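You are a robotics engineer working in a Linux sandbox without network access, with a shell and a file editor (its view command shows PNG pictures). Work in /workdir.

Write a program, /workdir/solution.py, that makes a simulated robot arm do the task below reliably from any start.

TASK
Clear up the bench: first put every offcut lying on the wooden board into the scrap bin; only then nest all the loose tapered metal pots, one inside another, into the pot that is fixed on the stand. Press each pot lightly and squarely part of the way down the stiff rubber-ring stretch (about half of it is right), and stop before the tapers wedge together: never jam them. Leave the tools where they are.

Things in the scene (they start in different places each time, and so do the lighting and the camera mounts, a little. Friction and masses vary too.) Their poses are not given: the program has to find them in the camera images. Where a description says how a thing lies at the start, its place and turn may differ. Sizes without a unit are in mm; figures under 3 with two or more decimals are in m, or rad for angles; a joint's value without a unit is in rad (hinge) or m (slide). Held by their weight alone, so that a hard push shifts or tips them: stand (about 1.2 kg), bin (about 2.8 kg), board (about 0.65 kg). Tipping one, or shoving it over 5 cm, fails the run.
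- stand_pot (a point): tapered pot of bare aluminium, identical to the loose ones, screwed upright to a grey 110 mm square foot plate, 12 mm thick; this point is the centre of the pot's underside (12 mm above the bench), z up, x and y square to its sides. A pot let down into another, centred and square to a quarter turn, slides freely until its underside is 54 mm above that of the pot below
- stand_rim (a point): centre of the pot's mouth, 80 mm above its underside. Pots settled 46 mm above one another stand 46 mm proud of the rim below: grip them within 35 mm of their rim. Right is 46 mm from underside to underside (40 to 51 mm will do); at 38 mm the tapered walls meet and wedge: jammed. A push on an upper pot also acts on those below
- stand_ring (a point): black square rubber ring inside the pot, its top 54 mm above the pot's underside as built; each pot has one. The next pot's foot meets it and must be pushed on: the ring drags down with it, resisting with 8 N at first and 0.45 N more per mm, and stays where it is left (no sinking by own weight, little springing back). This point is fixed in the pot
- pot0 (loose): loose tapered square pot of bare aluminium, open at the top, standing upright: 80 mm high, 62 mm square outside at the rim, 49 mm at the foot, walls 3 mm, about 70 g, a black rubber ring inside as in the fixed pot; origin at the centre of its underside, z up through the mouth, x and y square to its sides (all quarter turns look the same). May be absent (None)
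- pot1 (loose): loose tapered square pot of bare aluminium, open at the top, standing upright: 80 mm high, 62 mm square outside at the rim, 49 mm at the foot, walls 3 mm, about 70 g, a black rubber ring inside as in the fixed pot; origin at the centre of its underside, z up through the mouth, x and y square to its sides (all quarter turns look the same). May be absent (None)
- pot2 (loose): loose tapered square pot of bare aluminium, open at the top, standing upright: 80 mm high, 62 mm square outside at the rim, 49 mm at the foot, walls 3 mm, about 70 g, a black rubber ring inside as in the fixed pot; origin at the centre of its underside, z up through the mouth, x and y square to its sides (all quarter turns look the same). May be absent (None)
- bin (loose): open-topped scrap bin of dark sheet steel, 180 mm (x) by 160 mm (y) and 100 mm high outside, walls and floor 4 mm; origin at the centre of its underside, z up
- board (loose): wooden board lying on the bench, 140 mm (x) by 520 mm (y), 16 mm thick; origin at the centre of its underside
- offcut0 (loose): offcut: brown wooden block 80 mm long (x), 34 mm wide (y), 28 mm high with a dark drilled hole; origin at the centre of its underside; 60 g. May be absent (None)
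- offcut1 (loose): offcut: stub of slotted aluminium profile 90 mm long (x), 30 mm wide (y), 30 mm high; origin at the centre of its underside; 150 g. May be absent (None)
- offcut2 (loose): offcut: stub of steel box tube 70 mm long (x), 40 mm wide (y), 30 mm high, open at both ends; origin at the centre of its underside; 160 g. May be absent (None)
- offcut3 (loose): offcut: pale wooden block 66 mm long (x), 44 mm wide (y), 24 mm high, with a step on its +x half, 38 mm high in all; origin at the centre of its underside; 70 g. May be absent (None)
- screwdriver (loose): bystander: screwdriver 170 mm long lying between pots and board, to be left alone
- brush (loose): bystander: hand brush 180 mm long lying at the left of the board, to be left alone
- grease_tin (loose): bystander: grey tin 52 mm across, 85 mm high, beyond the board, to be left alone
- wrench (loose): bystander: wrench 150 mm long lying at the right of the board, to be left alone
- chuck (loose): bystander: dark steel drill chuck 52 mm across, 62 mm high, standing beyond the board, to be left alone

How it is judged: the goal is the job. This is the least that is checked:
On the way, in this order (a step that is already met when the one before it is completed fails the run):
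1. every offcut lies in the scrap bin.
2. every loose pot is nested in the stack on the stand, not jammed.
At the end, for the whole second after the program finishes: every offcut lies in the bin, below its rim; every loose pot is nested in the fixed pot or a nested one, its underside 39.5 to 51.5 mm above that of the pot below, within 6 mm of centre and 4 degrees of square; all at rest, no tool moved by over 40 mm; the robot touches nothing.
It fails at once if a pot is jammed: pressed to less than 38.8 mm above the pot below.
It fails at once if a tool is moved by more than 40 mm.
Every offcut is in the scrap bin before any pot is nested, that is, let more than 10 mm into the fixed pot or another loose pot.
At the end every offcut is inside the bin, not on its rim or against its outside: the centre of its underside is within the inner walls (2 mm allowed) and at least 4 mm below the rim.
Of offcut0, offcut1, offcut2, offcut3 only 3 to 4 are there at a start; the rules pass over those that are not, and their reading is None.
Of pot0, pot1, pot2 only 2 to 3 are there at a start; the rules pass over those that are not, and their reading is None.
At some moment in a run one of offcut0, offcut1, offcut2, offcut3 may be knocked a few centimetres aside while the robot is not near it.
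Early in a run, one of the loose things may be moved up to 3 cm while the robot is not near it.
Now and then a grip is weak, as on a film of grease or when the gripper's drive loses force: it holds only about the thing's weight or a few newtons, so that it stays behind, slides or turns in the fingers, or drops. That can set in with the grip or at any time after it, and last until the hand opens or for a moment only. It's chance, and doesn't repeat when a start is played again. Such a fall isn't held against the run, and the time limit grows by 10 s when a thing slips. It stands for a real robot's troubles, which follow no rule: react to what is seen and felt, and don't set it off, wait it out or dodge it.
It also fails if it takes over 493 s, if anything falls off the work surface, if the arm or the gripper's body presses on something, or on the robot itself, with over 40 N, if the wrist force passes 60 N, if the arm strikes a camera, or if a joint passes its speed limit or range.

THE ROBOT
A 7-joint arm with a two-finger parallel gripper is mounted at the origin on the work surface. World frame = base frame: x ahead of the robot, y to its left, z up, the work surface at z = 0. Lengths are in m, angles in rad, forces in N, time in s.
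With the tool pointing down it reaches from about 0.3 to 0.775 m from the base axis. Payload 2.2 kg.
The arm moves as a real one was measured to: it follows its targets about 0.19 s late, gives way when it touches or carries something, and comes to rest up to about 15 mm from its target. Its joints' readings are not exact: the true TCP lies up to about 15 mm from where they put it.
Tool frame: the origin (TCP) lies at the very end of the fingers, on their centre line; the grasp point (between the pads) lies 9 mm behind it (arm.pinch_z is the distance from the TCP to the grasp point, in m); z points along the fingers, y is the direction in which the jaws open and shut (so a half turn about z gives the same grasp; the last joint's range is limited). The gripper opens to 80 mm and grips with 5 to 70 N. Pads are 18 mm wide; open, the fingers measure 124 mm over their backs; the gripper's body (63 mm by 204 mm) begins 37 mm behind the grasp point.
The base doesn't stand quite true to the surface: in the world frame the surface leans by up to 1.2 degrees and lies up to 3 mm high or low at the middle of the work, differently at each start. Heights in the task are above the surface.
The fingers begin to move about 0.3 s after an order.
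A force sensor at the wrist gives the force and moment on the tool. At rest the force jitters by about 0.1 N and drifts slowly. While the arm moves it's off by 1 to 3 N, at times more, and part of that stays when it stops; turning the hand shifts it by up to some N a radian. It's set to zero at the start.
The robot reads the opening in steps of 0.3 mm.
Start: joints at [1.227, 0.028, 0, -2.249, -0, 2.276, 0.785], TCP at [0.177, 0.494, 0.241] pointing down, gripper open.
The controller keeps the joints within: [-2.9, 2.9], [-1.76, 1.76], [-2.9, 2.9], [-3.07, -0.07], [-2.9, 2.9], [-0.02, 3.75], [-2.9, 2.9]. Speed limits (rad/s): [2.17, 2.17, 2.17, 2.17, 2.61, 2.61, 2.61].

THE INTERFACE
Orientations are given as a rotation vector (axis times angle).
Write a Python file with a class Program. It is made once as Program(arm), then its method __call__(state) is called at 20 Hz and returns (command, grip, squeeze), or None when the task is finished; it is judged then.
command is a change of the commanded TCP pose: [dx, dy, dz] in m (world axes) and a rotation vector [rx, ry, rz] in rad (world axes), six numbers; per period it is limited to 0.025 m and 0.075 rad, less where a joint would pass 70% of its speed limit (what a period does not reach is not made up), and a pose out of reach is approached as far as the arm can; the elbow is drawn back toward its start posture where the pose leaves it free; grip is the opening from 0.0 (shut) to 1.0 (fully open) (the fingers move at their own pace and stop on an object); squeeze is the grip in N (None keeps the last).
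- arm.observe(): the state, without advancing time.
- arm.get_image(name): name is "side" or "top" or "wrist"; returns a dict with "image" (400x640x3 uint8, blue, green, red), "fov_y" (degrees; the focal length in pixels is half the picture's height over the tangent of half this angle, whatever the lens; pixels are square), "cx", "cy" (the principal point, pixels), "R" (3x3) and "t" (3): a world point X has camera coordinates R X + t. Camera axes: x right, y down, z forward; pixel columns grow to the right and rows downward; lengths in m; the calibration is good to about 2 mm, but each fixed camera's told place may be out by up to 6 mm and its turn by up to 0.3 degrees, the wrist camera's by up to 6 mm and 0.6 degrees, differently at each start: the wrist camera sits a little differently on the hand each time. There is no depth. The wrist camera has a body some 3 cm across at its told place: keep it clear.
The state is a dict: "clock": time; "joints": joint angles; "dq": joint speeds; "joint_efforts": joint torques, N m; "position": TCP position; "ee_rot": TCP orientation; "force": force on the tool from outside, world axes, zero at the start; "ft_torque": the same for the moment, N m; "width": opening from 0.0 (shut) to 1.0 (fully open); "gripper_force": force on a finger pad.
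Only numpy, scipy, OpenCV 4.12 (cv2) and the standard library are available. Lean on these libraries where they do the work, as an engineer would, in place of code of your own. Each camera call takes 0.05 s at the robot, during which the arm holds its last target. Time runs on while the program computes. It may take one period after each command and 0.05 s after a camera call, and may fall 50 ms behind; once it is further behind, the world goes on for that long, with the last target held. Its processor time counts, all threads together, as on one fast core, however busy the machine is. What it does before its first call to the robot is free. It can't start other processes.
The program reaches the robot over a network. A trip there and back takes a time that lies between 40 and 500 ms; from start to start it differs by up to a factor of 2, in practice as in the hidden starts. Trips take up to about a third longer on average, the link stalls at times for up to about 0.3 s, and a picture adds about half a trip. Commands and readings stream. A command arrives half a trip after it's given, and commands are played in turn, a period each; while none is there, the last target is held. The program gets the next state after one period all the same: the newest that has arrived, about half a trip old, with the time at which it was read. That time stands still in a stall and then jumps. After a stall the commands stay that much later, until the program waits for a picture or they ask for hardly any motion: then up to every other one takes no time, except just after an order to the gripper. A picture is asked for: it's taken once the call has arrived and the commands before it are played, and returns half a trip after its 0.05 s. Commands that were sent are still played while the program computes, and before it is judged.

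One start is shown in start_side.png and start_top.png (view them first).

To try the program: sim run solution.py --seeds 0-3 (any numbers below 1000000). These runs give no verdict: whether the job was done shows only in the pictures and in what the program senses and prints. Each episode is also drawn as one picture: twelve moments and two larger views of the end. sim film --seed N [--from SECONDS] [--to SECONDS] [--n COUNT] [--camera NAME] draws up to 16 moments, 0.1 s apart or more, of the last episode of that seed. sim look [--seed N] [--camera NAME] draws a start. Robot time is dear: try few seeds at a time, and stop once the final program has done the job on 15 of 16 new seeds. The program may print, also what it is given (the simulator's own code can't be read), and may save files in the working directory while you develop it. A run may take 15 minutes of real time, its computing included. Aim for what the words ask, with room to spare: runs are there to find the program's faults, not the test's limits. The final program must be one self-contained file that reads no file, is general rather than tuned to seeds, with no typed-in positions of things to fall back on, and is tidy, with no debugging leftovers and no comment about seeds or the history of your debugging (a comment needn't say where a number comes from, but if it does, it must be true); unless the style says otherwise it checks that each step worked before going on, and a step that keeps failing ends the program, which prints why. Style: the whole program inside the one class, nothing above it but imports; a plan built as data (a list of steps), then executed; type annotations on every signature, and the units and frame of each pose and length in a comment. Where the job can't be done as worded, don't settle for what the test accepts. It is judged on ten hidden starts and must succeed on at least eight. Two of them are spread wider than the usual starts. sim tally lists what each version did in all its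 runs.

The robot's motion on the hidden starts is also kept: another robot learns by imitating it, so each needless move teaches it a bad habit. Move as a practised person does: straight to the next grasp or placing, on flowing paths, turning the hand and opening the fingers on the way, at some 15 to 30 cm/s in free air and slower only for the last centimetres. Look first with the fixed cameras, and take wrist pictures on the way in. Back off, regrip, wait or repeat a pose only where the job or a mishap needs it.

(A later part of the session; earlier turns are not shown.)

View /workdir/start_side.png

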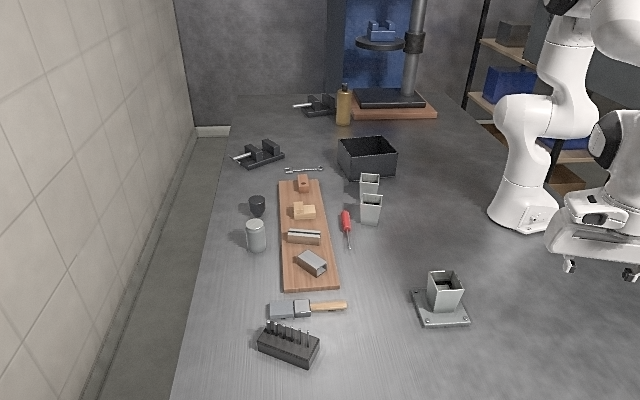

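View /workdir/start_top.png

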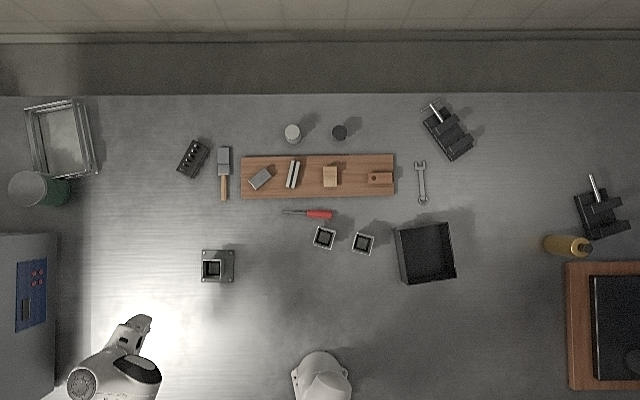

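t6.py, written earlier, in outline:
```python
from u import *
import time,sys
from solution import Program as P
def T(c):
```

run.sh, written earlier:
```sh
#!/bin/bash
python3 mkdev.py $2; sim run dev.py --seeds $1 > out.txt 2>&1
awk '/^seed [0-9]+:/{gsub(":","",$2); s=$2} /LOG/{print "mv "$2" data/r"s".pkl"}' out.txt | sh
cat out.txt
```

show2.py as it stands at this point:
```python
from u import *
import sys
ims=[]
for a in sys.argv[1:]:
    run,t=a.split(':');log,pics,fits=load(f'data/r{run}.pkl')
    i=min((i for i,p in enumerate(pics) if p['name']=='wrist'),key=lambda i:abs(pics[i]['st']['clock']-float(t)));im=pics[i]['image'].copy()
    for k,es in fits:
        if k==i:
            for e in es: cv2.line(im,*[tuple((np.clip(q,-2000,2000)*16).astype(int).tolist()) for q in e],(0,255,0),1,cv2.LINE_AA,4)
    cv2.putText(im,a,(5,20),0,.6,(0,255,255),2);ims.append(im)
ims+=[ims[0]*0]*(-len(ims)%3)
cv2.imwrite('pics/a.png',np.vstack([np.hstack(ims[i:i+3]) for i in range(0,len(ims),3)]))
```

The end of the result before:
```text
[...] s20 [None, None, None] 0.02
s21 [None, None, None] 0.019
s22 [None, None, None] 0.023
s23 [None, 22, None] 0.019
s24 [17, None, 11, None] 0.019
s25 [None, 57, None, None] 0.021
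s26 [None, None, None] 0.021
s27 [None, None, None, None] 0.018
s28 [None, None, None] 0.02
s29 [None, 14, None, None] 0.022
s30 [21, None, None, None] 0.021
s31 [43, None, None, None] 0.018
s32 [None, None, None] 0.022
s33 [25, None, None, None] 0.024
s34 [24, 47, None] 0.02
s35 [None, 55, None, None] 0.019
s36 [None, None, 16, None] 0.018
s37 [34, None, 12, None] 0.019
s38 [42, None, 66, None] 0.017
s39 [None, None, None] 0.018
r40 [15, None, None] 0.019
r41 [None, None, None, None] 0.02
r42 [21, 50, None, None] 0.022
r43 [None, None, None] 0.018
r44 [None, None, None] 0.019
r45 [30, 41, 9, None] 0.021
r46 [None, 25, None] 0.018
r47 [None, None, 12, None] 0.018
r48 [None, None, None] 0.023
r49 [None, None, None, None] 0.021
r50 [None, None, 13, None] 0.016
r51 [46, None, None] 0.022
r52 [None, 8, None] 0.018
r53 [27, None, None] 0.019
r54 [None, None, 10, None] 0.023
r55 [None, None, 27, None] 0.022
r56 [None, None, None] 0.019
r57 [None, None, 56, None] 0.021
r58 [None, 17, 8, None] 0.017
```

```bash
cd /workdir; ./run.sh 100,105,111
```

```text
seed 100: ran (75.11 s, 1.67 s of it while the program computed)
  peaks (forces smoothed over 0.04 s; joint_speed as a share of its limit): {'wrist_N': 12.81, 'joint_speed': 0.53}
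    Found 2 loose pots and the profile, stepped block, tube.
      2.5 s  done: survey the bench
        [5.8] sight stepped block [ 12.3   4.1  10.1  22.1  19.3 -12.6]
     11.7 s  done: bin the stepped block
        [14.4] sight profile [ -1.4 -10.   -9.1   3.7 -14.2 -32. ]
     19.1 s  done: bin the profile
        [22.4] sight tube [ -3.3   2.3   6.5 -13.1  15.1 -12.7]
     27.5 s  done: bin the tube
     28.3 s  done: check that the board is clear
        [32.2] mouth 0.49 [ -3.   -0.9 -11.3 120.6  -7.7  -4.2]
        [37.6] held [ -0.9   0.1  29.8   4.2 -15.9 -38. ] w 29.6 r 0.40
        [37.6] mouth 0.54 [ -4.4   1.3   7.8 -17.8  -3.3   3.3]
        [40.7] gate after 3.2 [-1.6  0.5  4.7]
        [44.9] press 4.5s entry [0.5 1.3] ring -0.5 end [-1.7  0.5 47.2] F rad,tan,z [-0.9  0.4 12.4] peak [-0.8  0.5 13.2]
        [45.8] held [ -1.2   0.2  29.9  -2.  -12.2 -43.8] w 29.6 r 0.39
    With pot 2 the stack has grown by 46.0 mm.
     45.8 s  done: nest pot 2
        [49.1] mouth 0.55 [  3.7   5.3   2.  -14.9 -23.1   4.2]
        [53.9] held [ -2.7  -0.1  23.3  -5.1   5.  -25.3] w 23.4 r 0.43
        [53.9] refine [2.195 0.828] r 0.51 trip 0.49
        [55.9] gate after 2.0 [-1.8  0.1  4.3]
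        [57.8] press 2.2s entry [-3.3 -0.5] ring +nan end [-4.  -0.9 76.5] F rad,tan,z [-0.3 -0.2  5.2] peak [-1.4  0.1  8. ]
     57.8 s  nest pot 1: its foot caught on the way in
        [60.2] held [ -2.7  -0.   23.3  -6.7   4.7 -19.8] w 23.4 r 0.41
        [60.2] mouth 0.61 [ -5.1  -8.2  -2.3   0.5 -43.3  33.3]
        [63.2] gate after 3.0 [-0.9 -1.2  6.5]
        [67.0] press 4.1s entry [-1.5 -1.6] ring +0.1 end [-1.5  0.7 47.8] F rad,tan,z [-3.1  1.5 12.4] peak [-2.7  1.5 13.1]
        [67.8] held [ -2.5  -0.1  23.1  -2.3   3.1 -18.4] w 23.5 r 0.40
    With pot 1 the stack has grown by 45.3 mm.
     67.8 s  done: nest pot 1
     68.7 s  done: withdraw
    END 68.7
seed 105: ran (81.15 s, 1.78 s of it while the program computed)
  peaks (forces smoothed over 0.04 s; joint_speed as a share of its limit): {'wrist_N': 12.9, 'joint_speed': 0.5}
    Found 3 loose pots and the drilled block, profile, tube, stepped block.
      1.6 s  done: survey the bench
        [4.8] sight tube [  0.4 -19.1   7.4  37.6  -9.   -1.3]
     10.2 s  done: bin the tube
        [12.9] sight profile [ -0.9  -3.5  -5.1  35.4 -56.2  -4.9]
     17.6 s  done: bin the profile
        [20.3] sight drilled block [ -1.7   4.1   4.6  16.9 -17.3   3.2]
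     24.9 s  done: bin the drilled block
        [28.2] sight stepped block [-1.8 -3.6  2.4 -9.1 -7.2 -4.4]
     33.6 s  done: bin the stepped block
     34.1 s  done: check that the board is clear
        [36.8] mouth 0.54 [ 1.5  4.8 -1.6 36.2  1.3 20.7]
        [40.9] held [ 2.9  0.1 30.6  1.4 -2.8 28.2] w 31.1 r 0.55
        [40.9] mouth 0.61 [ -4.5  -2.5   0.6 -49.9   0.1  -0. ]
        [43.0] gate after 2.1 [-1.1 -0.6  5.3]
        [47.2] press 4.6s entry [ 0.  -0.8] ring +1.2 end [ 2.   0.9 47.7] F rad,tan,z [-0.4  0.1 13.1] peak [-0.  -0.  13.3]
        [47.8] held [ 3.1  0.1 30.6  4.2 -7.2 37.8] w 31.2 r 0.53
    With pot 2 the stack has grown by 45.8 mm.
     47.8 s  done: nest pot 2
        [50.0] mouth 0.60 [  0.8   1.2  -0.3 -34.2 -10.7 -10.3]
        [53.7] held [  1.5   0.1  22.5   1.9 -12.7 -16.7] w 23.4 r 0.56
        [53.7] refine [-0.933 -1.534] r 0.56 trip 0.28
        [55.4] gate after 1.7 [ 0.6 -1.2  3.9]
        [59.6] press 4.5s entry [-0.9 -0.1] ring +0.4 end [ 1.4 -1.  46.8] F rad,tan,z [-0.3 -0.3 10.8] peak [-0.1 -0.4 11.2]
        [60.2] held [  1.6   0.2  22.6   5.  -18.7  -5.7] w 23.4 r 0.53
    With pot 3 the stack has grown by 45.5 mm.
     60.2 s  done: nest pot 3
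        [63.2] mouth 0.74 [ -0.    2.4  -0.2 -34.5  -5.9   3.8]
        [67.8] held [ -3.5  -0.   22.2  -2.4   6.4 -10.1] w 21.8 r 0.54
        [67.8] refine [-0.801 -0.501] r 0.56 trip 0.28
        [69.7] gate after 1.9 [-0.2 -1.1  4.2]
        [74.0] press 4.7s entry [-1.2  0. ] ring +0.2 end [ 1.5 -1.  46.8] F rad,tan,z [ 0.3 -0.4 10.9] peak [ 0.2 -0.7 11. ]
        [74.6] held [-3.4  0.  22.3 -1.9  2.   3.3] w 21.9 r 0.58
    With pot 1 the stack has grown by 45.5 mm.
     74.6 s  done: nest pot 1
     75.4 s  done: withdraw
    END 75.4
seed 111: ran (125.06 s, 2.77 s of it while the program computed)
  peaks (forces smoothed over 0.04 s; joint_speed as a share of its limit): {'wrist_N': 13.18, 'joint_speed': 0.68}
    Found 3 loose pots and the profile, stepped block, drilled block, tube.
      2.2 s  done: survey the bench
        [5.7] sight tube [  6.5  -3.7   6.8  11.8 -35.6 -26.1]
     11.4 s  done: bin the tube
        [14.1] sight stepped block [ -1.5  -1.3   0.3   5.9 -17.7  -7.3]
     19.1 s  done: bin the stepped block
        [22.0] sight drilled block [ -9.7 -45.8   2.1 -90.2 -15.4  -4.9]
     24.7 s  bin the drilled block: it slipped out of the fingers
        [26.7] sight drilled block [  0.1  -7.7  -0.6  -3.8 -11.1  -6.1]
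     30.1 s  bin the drilled block: it lay too close to another for the fingers
        [33.3] sight drilled block [  4.5  -4.9  -2.  -19.7 -14.1  -1.1]
     38.2 s  done: bin the drilled block
        [41.4] sight profile [ -0.3   1.7  -2.3  16.9 -49.9  -3.5]
     46.4 s  done: bin the profile
     47.0 s  done: check that the board is clear
        [50.5] mouth 0.52 [ -4.6   0.2   2.5   4.4 -13.6  12. ]
        [54.5] held [-2.7 -0.1 20.9  8.6 24.4 11.4] w 20.3 r 0.46
        [54.5] mouth 0.65 [-6.   0.7  1.2  1.2 -1.6 -0.4]
        [58.0] gate after 3.6 [ 0.4 -1.5  4.4]
        [59.6] press 1.9s entry [1.8 0.2] ring +nan end [ 2.5 -0.1 77.3] F rad,tan,z [0.5 0.4 0.5] peak [-0.8 -0.1  3.4]
     59.6 s  nest pot 3: its foot caught on the way in
        [61.9] held [-2.8 -0.1 21.   3.4 34.1 21.1] w 20.3 r 0.45
        [61.9] mouth 0.71 [-0.6 -0.5 -0.5  0.6 -4.1  3.4]
        [64.7] gate after 2.9 [-0.7  0.3  4.4]
        [66.1] press 1.7s entry [ 0.9 -0.5] ring +nan end [ 0.4 -0.4 80. ] F rad,tan,z [-0.3  0.5  2.3] peak [-1.3 -0.   4.5]
     66.1 s  nest pot 3: its foot caught on the way in
        [68.2] held [-2.9 -0.  20.7 11.3 14.9 -2.2] w 20.3 r 0.41
     71.2 s  nest pot 3: it sat badly in the fingers
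        [73.5] mouth 0.62 [-9.  -3.4 -0.3 33.9 -8.7 -1.1]
        [77.6] held [  1.   -0.   22.   15.1 -12.2  22.9] w 21.8 r 0.51
        [77.6] mouth 0.67 [ 0.7  0.3  0.5 -1.4 -1.8 -0.9]
        [79.3] gate after 1.7 [-0.4  0.5  1.8]
        [83.7] press 4.7s entry [-0.6 -0.9] ring +1.0 end [ 2.3 -4.6 48.2] F rad,tan,z [-0.1  0.8 13. ] peak [ 0.4  0.6 13.8]
        [84.4] held [ 1.  -0.1 21.9 14.6 -4.8 25.9] w 21.9 r 0.52
    With pot 3 the stack has grown by 46.5 mm.
     84.4 s  done: nest pot 3
        [87.2] mouth 0.57 [  4.7   2.2  -2.9 -48.5 -11.6 -17.7]
        [91.8] held [  3.8  -0.   21.6  -0.6 -15.1  10.2] w 21.8 r 0.50
        [91.8] refine [-1.223  0.701] r 0.53 trip 0.41
        [95.4] gate after 3.7 [ 0.  -1.5  2.7]
        [99.8] press 4.8s entry [2.1 0.8] ring +0.1 end [ 1.5 -1.2 47.3] F rad,tan,z [-0.2  0.7 12.1] peak [-0.3  0.7 12.8]
        [100.6] held [  3.8  -0.   21.7  -1.5 -14.5  12. ] w 21.9 r 0.55
    With pot 1 the stack has grown by 46.1 mm.
    100.6 s  done: nest pot 1
        [104.2] mouth 0.57 [ -0.6   1.   -1.2   6.2 -14.3   1.2]
        [109.4] held [ 3.6 -0.  20.8 -1.9 -6.9 14.3] w 21.8 r 0.49
        [109.4] refine [-0.557 -0.035] r 0.50 trip 0.41
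        [113.0] gate after 3.6 [ 0.8 -1.5  4.8]
        [117.5] press 4.8s entry [3.5 1.6] ring -0.0 end [ 1.2 -0.1 47.2] F rad,tan,z [-0.2  0.5 12.4] peak [-0.   0.6 13.2]
        [118.2] held [ 3.5 -0.1 20.9 -4.7 -1.4 20.1] w 21.9 r 0.53
    With pot 2 the stack has grown by 46.3 mm.
    118.2 s  done: nest pot 2
    119.1 s  done: withdraw
    END 119.1
3 run
```

```bash
cd /workdir; cat > t21.py <<'E'
from t6 import *
for a in sys.argv[1:]:
    run,t0,t1=a.split(':');log=load(f'data/r{run}.pkl')[0];L=[l for l in log if float(t0)<=l['clock']<=float(t1)]
    f0=np.mean([l['force'] for l in L[:5]],0);m0=np.mean([l['ft_torque'] for l in L[:5]],0);ref=L[4]['aim'];R=p.frame(np.r_[ref[:4],0,0])[:3,:3]
    ft=lambda h:(p.put(h,np.array([0,0,-.057]))-p.put(ref,np.array([0,0,-.057])))@R*1e3
    print(a,'yaw',ref[3],'outward',p.outward(ref)[:3]@R)
    for l in L[::2]:
        f=(l['force']-f0)@R;m=(l['ft_torque']-m0)@R
        print('%.2f'%l['clock'],'aim',ft(l['aim']).round(1),'foot',ft(l['hand']).round(1),'F',f.round(1),'M',(m*1e3).round(),'side',((np.array([-m[1],m[0]])-.2*f[:2])/max(f[2],3)*1e3).round())
E
python3 t21.py 111:57.6:60.2 111:64.3:66.8 111:78.9:83.6 100:55.5:58.3; python3 show2.py 111:54.5 111:61.9 111:77.6 100:37.6 100:53.9 100:60.2
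```

View /workdir/pics/a.png

```text
111:57.6:60.2 yaw 1.7584042288491903 outward [-0.83 -0.56  0.  ]
57.61 aim [0. 0. 1.] foot [ 1.  -2.4  0.5] F [ 0.1 -0.1 -0.1] M [3. 5. 2.] side [-10.   6.]
57.71 aim [0. 0. 1.] foot [ 0.9 -2.2  0.5] F [-0.1  0.   0.1] M [ 1. -1.  0.] side [ 8. -1.]
57.82 aim [0. 0. 0.] foot [ 0.7 -1.9  0.5] F [-0.   0.1 -0.1] M [-6. -4.  2.] side [ 4. -9.]
57.91 aim [-0.  -0.  -4.6] foot [ 0.6 -1.7  0.5] F [ 0.1  0.1 -0.3] M [ 2. -0.  0.] side [-3. -8.]
58.02 aim [-0.  -0.  -6.9] foot [ 0.4 -1.5  0.4] F [-0.3  0.2 -0.1] M [-2.  0.  5.] side [ 18. -15.]
58.11 aim [-0.  -0.  -8.7] foot [ 0.3 -1.3  0.4] F [-0.4  0.3 -0.2] M [-4. -7.  3.] side [ 27. -20.]
58.21 aim [ -0.   -0.  -10.5] foot [ 0.3 -1.1  0.4] F [-0.1 -0.1 -0.2] M [-4. -8.  0.] side [8. 3.]
58.32 aim [ -0.   -0.  -12.3] foot [ 0.2 -0.9  0.5] F [-0.1 -0.  -0. ] M [-3. -2.  1.] side [ 5. -0.]
58.41 aim [ -0.   -0.  -14.1] foot [ 0.2 -0.8  0.5] F [-0.   0.1 -0.2] M [ 3. -2.  2.] side [ 3. -4.]
58.51 aim [ -0.   -0.  -15.9] foot [ 0.1 -0.8  0.5] F [-0.1  0.1 -0.1] M [ -4. -10.   1.] side [ 8. -5.]
58.61 aim [ -0.   -0.  -17.7] foot [-0.  -0.8  0.3] F [-0.1 -0.2  0.3] M [-23.   1.  -1.] side [8. 3.]
58.72 aim [ -0.   -0.  -19.5] foot [ 0.5 -0.3 -1.1] F [0.1 0.2 0.2] M [-3. -6. -3.] side [ -5. -14.]
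58.82 aim [ -0.   -0.  -21.3] foot [ 1.5  0.4 -2.7] F [-0.2 -0.1 -0.2] M [  4. -21.  12.] side [19. 11.]
58.92 aim [ -0.   -0.  -23.1] foot [ 1.7  0.6 -3.5] F [0.5 0.4 3.4] M [ 165. -147.  -10.] side [14. 24.]
59.01 aim [ -0.   -0.  -17.2] foot [ 1.5  0.6 -3.5] F [0.6 0.7 3.2] M [ 145. -157.  -14.] side [10. -0.]
59.12 aim [ -0.   -0.  -11.4] foot [ 1.8  0.2 -4.5] F [-0.4 -0.5  0.4] M [-223.  -11.   17.] side [ 33. -39.]
59.21 aim [-0.  -0.  -5.5] foot [ 2.5 -0.  -6.7] F [-0.3 -0.8  0.6] M [-202.  -11.    5.] side [ 24. -15.]
59.31 aim [-0.  -0.  -1.8] foot [ 3.1 -0.3 -9.1] F [-0.1 -0.7  0.3] M [-210.  -14.   10.] side [  9. -26.]
59.41 aim [0.  0.  7.3] foot [  3.2  -0.5 -11.3] F [-0.6 -0.6  0.6] M [-224.  -22.    7.] side [ 47. -34.]
59.52 aim [ 0.  0. 11.] foot [  3.2  -0.7 -13.3] F [-0.4 -0.7  0.2] M [-262.  -24.   14.] side [ 34. -39.]
59.62 aim [ 0.  0. 11.] foot [  3.2  -0.9 -14.9] F [-0.3 -1.1  0.2] M [-324.    6.   21.] side [ 16. -33.]
59.72 aim [ 0.  0. 11.] foot [  3.3  -0.9 -15.2] F [-0.2 -1.3  0.7] M [-363.  -41.   15.] side [ 24. -34.]
59.81 aim [ 0.  0. 11.] foot [  3.1  -0.9 -14.9] F [ 0.1 -0.4 -0.1] M [-155.  -43.   10.] side [  8. -26.]
59.92 aim [ 0.  0. 11.] foot [  2.   -0.8 -12.6] F [-0.1 -0.2  0. ] M [ -5. -30.   2.] side [17.  8.]
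60.02 aim [ 0.  0. 11.] foot [ 0.2 -0.7 -9.2] F [-0.3 -0.1  0.3] M [ 21. -47.  -4.] side [34. 15.]
60.12 aim [ 0.  0. 11.] foot [-1.8 -1.1 -4.8] F [ 0.3 -0.   0.1] M [   3. -150.   11.] side [33.  4.]
111:64.3:66.8 yaw 1.7642013792818585 outward [-0.83 -0.55  0.  ]
64.31 aim [ 0. -0.  1.] foot [-1.7 -0.   0.1] F [ 0.2 -0.   0.1] M [ 1. -1.  3.] side [-11.   2.]
64.42 aim [ 0. -0.  1.] foot [-1.1  0.1  0.3] F [ 0.1  0.  -0.1] M [-5.  7. -2.] side [-6. -4.]
64.52 aim [0. 0. 0.] foot [-0.8  0.2  0.4] F [-0.1  0.1 -0.1] M [10.  1.  4.] side [ 5. -6.]
64.62 aim [-0.   0.  -4.6] foot [-0.7  0.2  0.4] F [-0.2  0.1 -0.1] M [-5.  3.  3.] side [15. -9.]
64.72 aim [-0.   0.  -6.9] foot [-0.7  0.2  0.4] F [-0.1  0.1 -0.1] M [ 4.  8. -2.] side [ 1. -3.]
64.82 aim [-0.   0.  -8.7] foot [-0.7  0.2  0.4] F [-0.2  0.1 -0.2] M [1. 4. 4.] side [11. -8.]
64.92 aim [ -0.    0.  -10.5] foot [-0.7  0.3  0.4] F [-0.2  0.1  0. ] M [ 2.  4. 10.] side [ 9. -7.]
65.03 aim [ -0.    0.1 -12.3] foot [-0.8  0.2  0.4] F [-0.   0.1  0.1] M [10. -5.  7.] side [ 5. -4.]
65.12 aim [ -0.    0.1 -14.1] foot [-1.1 -0.1  0.5] F [-0.1  0.3  0.1] M [-7. -7.  4.] side [  9. -20.]
65.22 aim [ -0.1   0.1 -15.9] foot [-1.  -0.3 -0.2] F [-0.4 -0.2  0.2] M [-9. 15. -4.] side [21.  8.]
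65.32 aim [ -0.1   0.1 -17.7] foot [-0.1  0.1 -1.9] F [ 0.1 -0.2  0.2] M [-4.  9.  6.] side [-7. 10.]
65.42 aim [ -0.1   0.1 -19.5] foot [ 0.4  0.3 -3.1] F [0.6 0.8 3.8] M [ 290. -120.  -10.] side [-2. 36.]
65.53 aim [ -0.    0.1 -14.7] foot [ 0.2  0.2 -3. ] F [0.8 0.7 3.7] M [ 230. -184.  -10.] side [ 7. 27.]
65.62 aim [-0.   0.  -9.8] foot [ 0.1  0.2 -3.1] F [1.1 1.  5.4] M [ 331. -285.  -21.] side [13. 25.]
65.72 aim [-0.  0. -5.] foot [ 0.4 -0.4 -4. ] F [ 0.1 -0.2  0.2] M [-153.   11.   -4.] side [ -9. -38.]
65.83 aim [-0.   0.  -1.4] foot [ 1.7 -0.7 -6.8] F [ 0.2 -0.8  0.4] M [-334.   -3.  -23.] side [-15. -61.]
65.92 aim [ 0.  -0.   7.4] foot [ 2.4 -0.9 -9.4] F [-0.1 -0.9  0.1] M [-354.  -13.  -35.] side [  9. -61.]
66.01 aim [ 0. -0. 11.] foot [  2.7  -1.2 -11.4] F [ 0.1 -0.9 -0.4] M [-387.    9.  -36.] side [-10. -72.]
66.12 aim [ 0. -0. 11.] foot [  2.9  -1.2 -11.8] F [ 0.  -1.2  0.2] M [-385.   -8.  -31.] side [  2. -48.]
66.22 aim [ 0. -0. 11.] foot [  2.8  -1.2 -11.5] F [ 0.1 -0.3 -0.5] M [-126.  -34.  -10.] side [  4. -25.]
66.32 aim [ 0. -0. 11.] foot [  2.1  -1.2 -10.2] F [ 0.3  0.3 -0. ] M [  5. -13.   1.] side [-18. -16.]
66.41 aim [ 0. -0. 11.] foot [ 1.  -1.1 -7.9] F [ 0.2  0.1 -0.5] M [ 25. -18.   9.] side [-11.  -1.]
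66.53 aim [ 0. -0. 11.] foot [-1.  -1.6 -2.9] F [ 0.  -0.2 -0.5] M [ 32. -11.  -0.] side [ 3. 26.]
66.62 aim [ 0. -0. 11.] foot [-2.1 -1.9  2.2] F [-0.2 -0.1  0.2] M [ 25. -25.   1.] side [22. 14.]
66.72 aim [ 0. -0. 11.] foot [-2.5 -2.   5.6] F [-0.1  0.1  0.5] M [ 37. -42.   4.] side [24.  9.]
111:78.9:83.6 yaw 1.7510105314213793 outward [-0.83 -0.56  0.  ]
78.92 aim [0. 0. 1.] foot [-0.2  0.6 -3. ] F [0.5 0.  1.7] M [ 46. -83.  -2.] side [-4. 15.]
79.03 aim [0. 0. 1.] foot [-0.3  0.5 -2.5] F [ 0.  -0.3 -0.6] M [-41.  10.  -6.] side [-5.  9.]
79.12 aim [0. 0. 0.] foot [-0.4  0.5 -2.2] F [ 0.  -0.1 -0.5] M [-38.   4.   7.] side [-4. -4.]
79.22 aim [-0.  -0.  -4.6] foot [-0.4  0.4 -2.1] F [ 0.  -0.1 -0.9] M [-17.  15.   2.] side [-6.  1.]
79.33 aim [-0.  -0.  -6.9] foot [-0.4  0.5 -2.1] F [-0.2 -0.2 -0.7] M [-19.   8.  -5.] side [8. 4.]
79.42 aim [-0.  -0.  -8.7] foot [-0.8  0.2 -2.1] F [-0.2  0.  -0.7] M [-31.  11.  -1.] side [  7. -12.]
79.53 aim [ -0.   -0.  -10.5] foot [-1.3 -0.1 -2.1] F [-0.4 -0.  -0.6] M [-30.  14.  -3.] side [19. -9.]
79.62 aim [ -0.   -0.  -12.3] foot [-1.5 -0.3 -1.7] F [ 0.1  0.1 -0.7] M [-10.  -0.   7.] side [ -6. -10.]
79.72 aim [ -0.   -0.  -14.1] foot [-1.8 -0.8 -1.5] F [-0.1  0.  -0.4] M [-28.   5.   7.] side [  7. -12.]
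79.81 aim [ -0.   -0.  -15.9] foot [-1.8 -1.2 -2.2] F [-0.2 -0.3 -0.5] M [-24.  12.  -3.] side [10. 10.]
79.92 aim [ -0.   -0.  -17.7] foot [-0.6 -0.9 -4.5] F [-0.2 -0.6 -0.3] M [-10.  -9.   6.] side [16. 39.]
80.03 aim [ -0.   -0.  -19.5] foot [ 0.5 -0.9 -6.5] F [ 0.  -1.1 -0.5] M [-190.    6.   -6.] side [-4. 10.]
80.12 aim [ -0.   -0.  -21.3] foot [ 1.5 -1.1 -7.7] F [-0.1 -0.9 -0.6] M [-178.    1.    8.] side [4. 3.]
80.22 aim [ -0.   -0.  -23.1] foot [ 2.1 -1.2 -8.5] F [ 0.2 -1.3 -0.6] M [-210.   10.    3.] side [-17.  15.]
80.32 aim [ -0.   -0.  -25.3] foot [ 2.6 -1.2 -9.3] F [-0.1 -1.1 -0.7] M [-249.    6.  -12.] side [  6. -13.]
80.41 aim [ -0.1  -0.  -27.8] foot [  3.   -1.3 -10. ] F [-0.1 -1.3 -0.3] M [-286.    0.  -13.] side [ 4. -6.]
80.53 aim [ -0.    0.  -30.3] foot [  3.3  -1.4 -11. ] F [-0.  -1.3 -0.1] M [-318.  -18.  -21.] side [  7. -19.]
80.62 aim [  0.2   0.2 -32.8] foot [  3.4  -1.6 -12.3] F [ 0.2 -1.5 -0.2] M [-349.  -26.   -9.] side [ -3. -17.]
80.72 aim [  0.5   0.4 -35.3] foot [  3.3  -1.8 -13.9] F [ 0.4 -1.3 -0. ] M [-370.  -37.  -14.] side [-12. -37.]
80.83 aim [  0.8   0.5 -37.9] foot [  3.2  -2.  -15.7] F [ 0.  -1.8 -0.3] M [-413.  -30.   -4.] side [  8. -15.]
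80.92 aim [  1.    0.7 -40.4] foot [  3.   -2.2 -17.7] F [ 0.2 -1.9 -0.3] M [-454.  -39.   -1.] side [ -4. -27.]
81.02 aim [  1.3   0.9 -42.9] foot [  2.8  -2.4 -19.7] F [ 0.1 -2.1 -0.1] M [-506.  -35.    7.] side [  7. -31.]
81.12 aim [  1.6   1.1 -45.4] foot [  2.7  -2.7 -22.2] F [ 0.2 -2.7 -0.1] M [-564.  -35.    9.] side [ 1. -8.]
81.22 aim [  1.8   1.2 -47.3] foot [  2.6  -3.  -24.6] F [ 0.1 -2.7 -0.1] M [-610.  -31.    2.] side [  1. -25.]
81.33 aim [  1.9   1.3 -48.5] foot [  2.4  -3.2 -27. ] F [ 0.1 -2.8  0.5] M [-658.  -11.    5.] side [ -3. -30.]
81.42 aim [  2.    1.4 -49.7] foot [  2.3  -3.5 -29. ] F [ 1.8 -1.4  7. ] M [-141. -418.  -22.] side [ 7. 19.]
81.52 aim [  2.3   1.6 -50.9] foot [  2.2  -3.5 -29. ] F [ 1.8 -1.9  6. ] M [-298. -425.  -14.] side [11. 12.]
81.62 aim [  2.4   1.6 -52.1] foot [  2.2  -3.5 -29. ] F [ 1.5 -1.9  6. ] M [-277. -389.   -4.] side [13. 17.]
81.72 aim [  2.5   1.7 -53.3] foot [  2.2  -3.5 -29.1] F [ 1.7 -1.8  7.5] M [-166. -479.   -3.] side [19. 25.]
81.82 aim [  2.6   1.8 -54.5] foot [  2.2  -3.6 -29.1] F [ 2.1 -1.5  8.2] M [ -83. -510.   -6.] side [11. 27.]
81.92 aim [  2.8   1.9 -55.7] foot [  2.3  -3.6 -29.2] F [ 2.  -1.4  8.4] M [ -50. -486.   -1.] side [10. 27.]
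82.02 aim [  2.9   2.  -56.9] foot [  2.4  -3.6 -29.4] F [ 1.7 -1.3  8.5] M [ -41. -461.   13.] side [15. 26.]
82.12 aim [  3.    2.1 -58.1] foot [  2.5  -3.7 -29.7] F [ 1.5 -1.3  9. ] M [   3. -391.   13.] side [10. 30.]
82.22 aim [  3.2   2.2 -59.3] foot [  2.5  -3.8 -30.2] F [ 1.1 -1.2  9.1] M [  19. -349.   25.] side [15. 29.]
82.32 aim [  3.3   2.2 -60.5] foot [  2.5  -3.9 -30.7] F [ 1.7 -1.1  9. ] M [  73. -332.   38.] side [-1. 34.]
82.42 aim [  3.4   2.3 -61.7] foot [  2.5  -4.  -31.4] F [ 1.2 -1.   9.8] M [ 122. -300.   42.] side [ 5. 33.]
82.52 aim [  3.5   2.4 -62.7] foot [  2.5  -4.  -31.9] F [ 1.2 -0.7  9.9] M [ 146. -305.   53.] side [ 6. 30.]
82.62 aim [  3.6   2.5 -63.6] foot [  2.5  -4.1 -32.5] F [ 1.  -0.8 10.1] M [ 158. -281.   54.] side [ 8. 31.]
82.72 aim [  3.7   2.5 -64.4] foot [  2.5  -4.2 -33. ] F [ 0.7 -0.9 10.6] M [ 172. -246.   56.] side [ 9. 32.]
82.82 aim [  3.8   2.6 -65.1] foot [  2.4  -4.3 -33.5] F [ 0.6 -0.6 11.4] M [ 239. -241.   75.] side [10. 32.]
82.92 aim [  3.8   2.6 -65.6] foot [  2.4  -4.3 -34. ] F [ 0.9 -0.6 11.4] M [ 256. -229.   74.] side [ 5. 33.]
83.02 aim [  3.9   2.6 -66.1] foot [  2.4  -4.4 -34.5] F [ 0.5 -0.6 12. ] M [ 309. -215.   89.] side [10. 35.]
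83.11 aim [  3.9   2.7 -66.6] foot [  2.4  -4.5 -35. ] F [ 0.4 -0.7 12. ] M [ 300. -190.   79.] side [ 9. 37.]
83.22 aim [  4.    2.7 -67.1] foot [  2.4  -4.5 -35.5] F [ 0.5 -0.5 12.5] M [ 336. -181.  104.] side [ 6. 35.]
83.32 aim [  4.    2.8 -67.6] foot [  2.3  -4.5 -35.8] F [ 0.5 -0.5 12.5] M [ 334. -159.  103.] side [ 5. 35.]
83.42 aim [  3.    2.  -57.7] foot [  2.4  -4.6 -36.1] F [ 0.1 -0.6 12.6] M [ 327. -126.   97.] side [ 8. 35.]
83.53 aim [  1.9   1.3 -47.8] foot [  2.3  -4.6 -36.3] F [-0.  -0.7 13.1] M [ 369. -116.  107.] side [ 9. 39.]
100:55.5:58.3 yaw -2.1077520397028167 outward [0.33 0.94 0.  ]
55.54 aim [-0.   0.   2.9] foot [-1.2 -0.2  2.4] F [-0.1  0.  -0.1] M [ 4. 10. -1.] side [ 3. -1.]
55.64 aim [-0.   0.   2.9] foot [-1.1 -0.1  2.3] F [-0.1  0.   0.1] M [-2.  9.  0.] side [ 6. -1.]
55.75 aim [0. 0. 0.] foot [-1.1 -0.2  2.2] F [0.1 0.2 0. ] M [ -6. -14.  -3.] side [  1. -12.]
55.85 aim [ 0.  -0.  -4.1] foot [-1.5 -0.   2.1] F [ 0.3  0.2 -0.3] M [ -6. -10.  -7.] side [-18. -16.]
55.94 aim [ 0.  -0.  -5.9] foot [-2.3  0.4  2.2] F [-0.1  0.   0.2] M [ -5. -12.   7.] side [12. -5.]
56.04 aim [ 0.  -0.  -7.7] foot [-3.1  1.   2.4] F [-0.3  0.2  0.2] M [-0.  1.  1.] side [ 19. -12.]
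56.14 aim [ 0.  -0.  -9.5] foot [-3.5  1.3  2.4] F [0.1 0.1 0.3] M [-2. -1. -6.] side [-7. -4.]
56.24 aim [  0.1  -0.  -11.3] foot [-3.4  1.3  2.4] F [ 0.1 -0.   0.2] M [-4. -4.  2.] side [-7.  1.]
56.34 aim [  0.1  -0.  -13.1] foot [-3.   1.2  2.4] F [ 0.1 -0.  -0.1] M [-11. -13.  -4.] side [ 0. -1.]
56.44 aim [  0.1  -0.  -14.9] foot [-2.7  1.   2.3] F [0.1 0.2 0.1] M [ -4. -25.   2.] side [  2. -14.]
56.54 aim [  0.1  -0.  -16.7] foot [-2.6  0.8  1.6] F [0.  0.1 0.4] M [  4. -28.  -3.] side [ 7. -5.]
56.64 aim [  0.1  -0.  -18.5] foot [-2.9  0.2 -0.4] F [ 0.1  0.  -0.1] M [  4. -20.   1.] side [ 0. -1.]
56.75 aim [  0.1  -0.  -20.3] foot [-3.3 -0.5 -3.2] F [-0.2  0.2 -0. ] M [ 14. -26.  -3.] side [ 23. -11.]
56.85 aim [  0.1  -0.  -22.1] foot [-3.5 -1.1 -5.1] F [-0.1  0.5  2.8] M [ 87. 202. -13.] side [-58.  -4.]
56.95 aim [  0.1  -0.  -23.9] foot [-3.6 -0.8 -4.9] F [-0.1 -0.2  2.6] M [-114.  104.   14.] side [-26. -27.]
57.04 aim [  0.1  -0.  -25.7] foot [-3.5 -0.8 -5. ] F [ 0.1 -0.3  2.9] M [-87. 111.   5.] side [-42.  -8.]
57.14 aim [  0.1  -0.  -23.4] foot [-3.6 -0.9 -5.2] F [-0.2 -0.2  3.7] M [-41. 177.   4.] side [-37.   2.]
57.25 aim [  0.1  -0.  -16.9] foot [-3.9 -0.9 -5.5] F [-0.3 -0.1  4.6] M [-61. 237.   8.] side [-39.  -7.]
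57.34 aim [  0.   -0.  -10.5] foot [-4.1 -0.8 -5.7] F [ 0.1 -0.3  5.6] M [-167.  207.   30.] side [-41. -20.]
57.44 aim [ 0.  -0.  -5.9] foot [-3.9 -0.8 -5.8] F [-0.3 -0.6  5.8] M [-226.  275.   38.] side [-37. -17.]
57.54 aim [-0.   0.   2.8] foot [-3.4 -0.8 -6. ] F [-0.2 -0.9  7.1] M [-365.  385.   62.] side [-48. -25.]
57.63 aim [-0.1  0.  11.5] foot [-3.1 -0.7 -6.2] F [-0.6 -1.5  7.9] M [-498.  455.   64.] side [-42. -24.]
57.75 aim [-0.1  0.  12.9] foot [-2.7 -0.2 -6.4] F [-0.5 -1.5  8.8] M [-494.  498.   61.] side [-44. -23.]
57.84 aim [-0.1  0.  12.9] foot [-2.4  0.4 -6.5] F [-0.4 -1.4  9.4] M [-517.  516.   67.] side [-45. -25.]
57.94 aim [-0.1  0.  12.9] foot [-2.4  0.5 -6.4] F [-0.6 -1.3  8.7] M [-501.  524.   60.] side [-46. -27.]
58.04 aim [-0.1  0.  12.9] foot [-2.6  1.2 -5.9] F [-0.8 -0.6  5.9] M [-321.  395.   33.] side [-41. -33.]
58.13 aim [-0.1  0.  12.9] foot [-2.5  1.6 -5.6] F [-0.3 -0.2 -0.2] M [-87. -18.   1.] side [ 27. -16.]
58.24 aim [-0.1  0.  12.9] foot [-1.6  1.2 -5.7] F [0.1 0.  0.4] M [ -5. -21.  -8.] side [-1. -5.]
```

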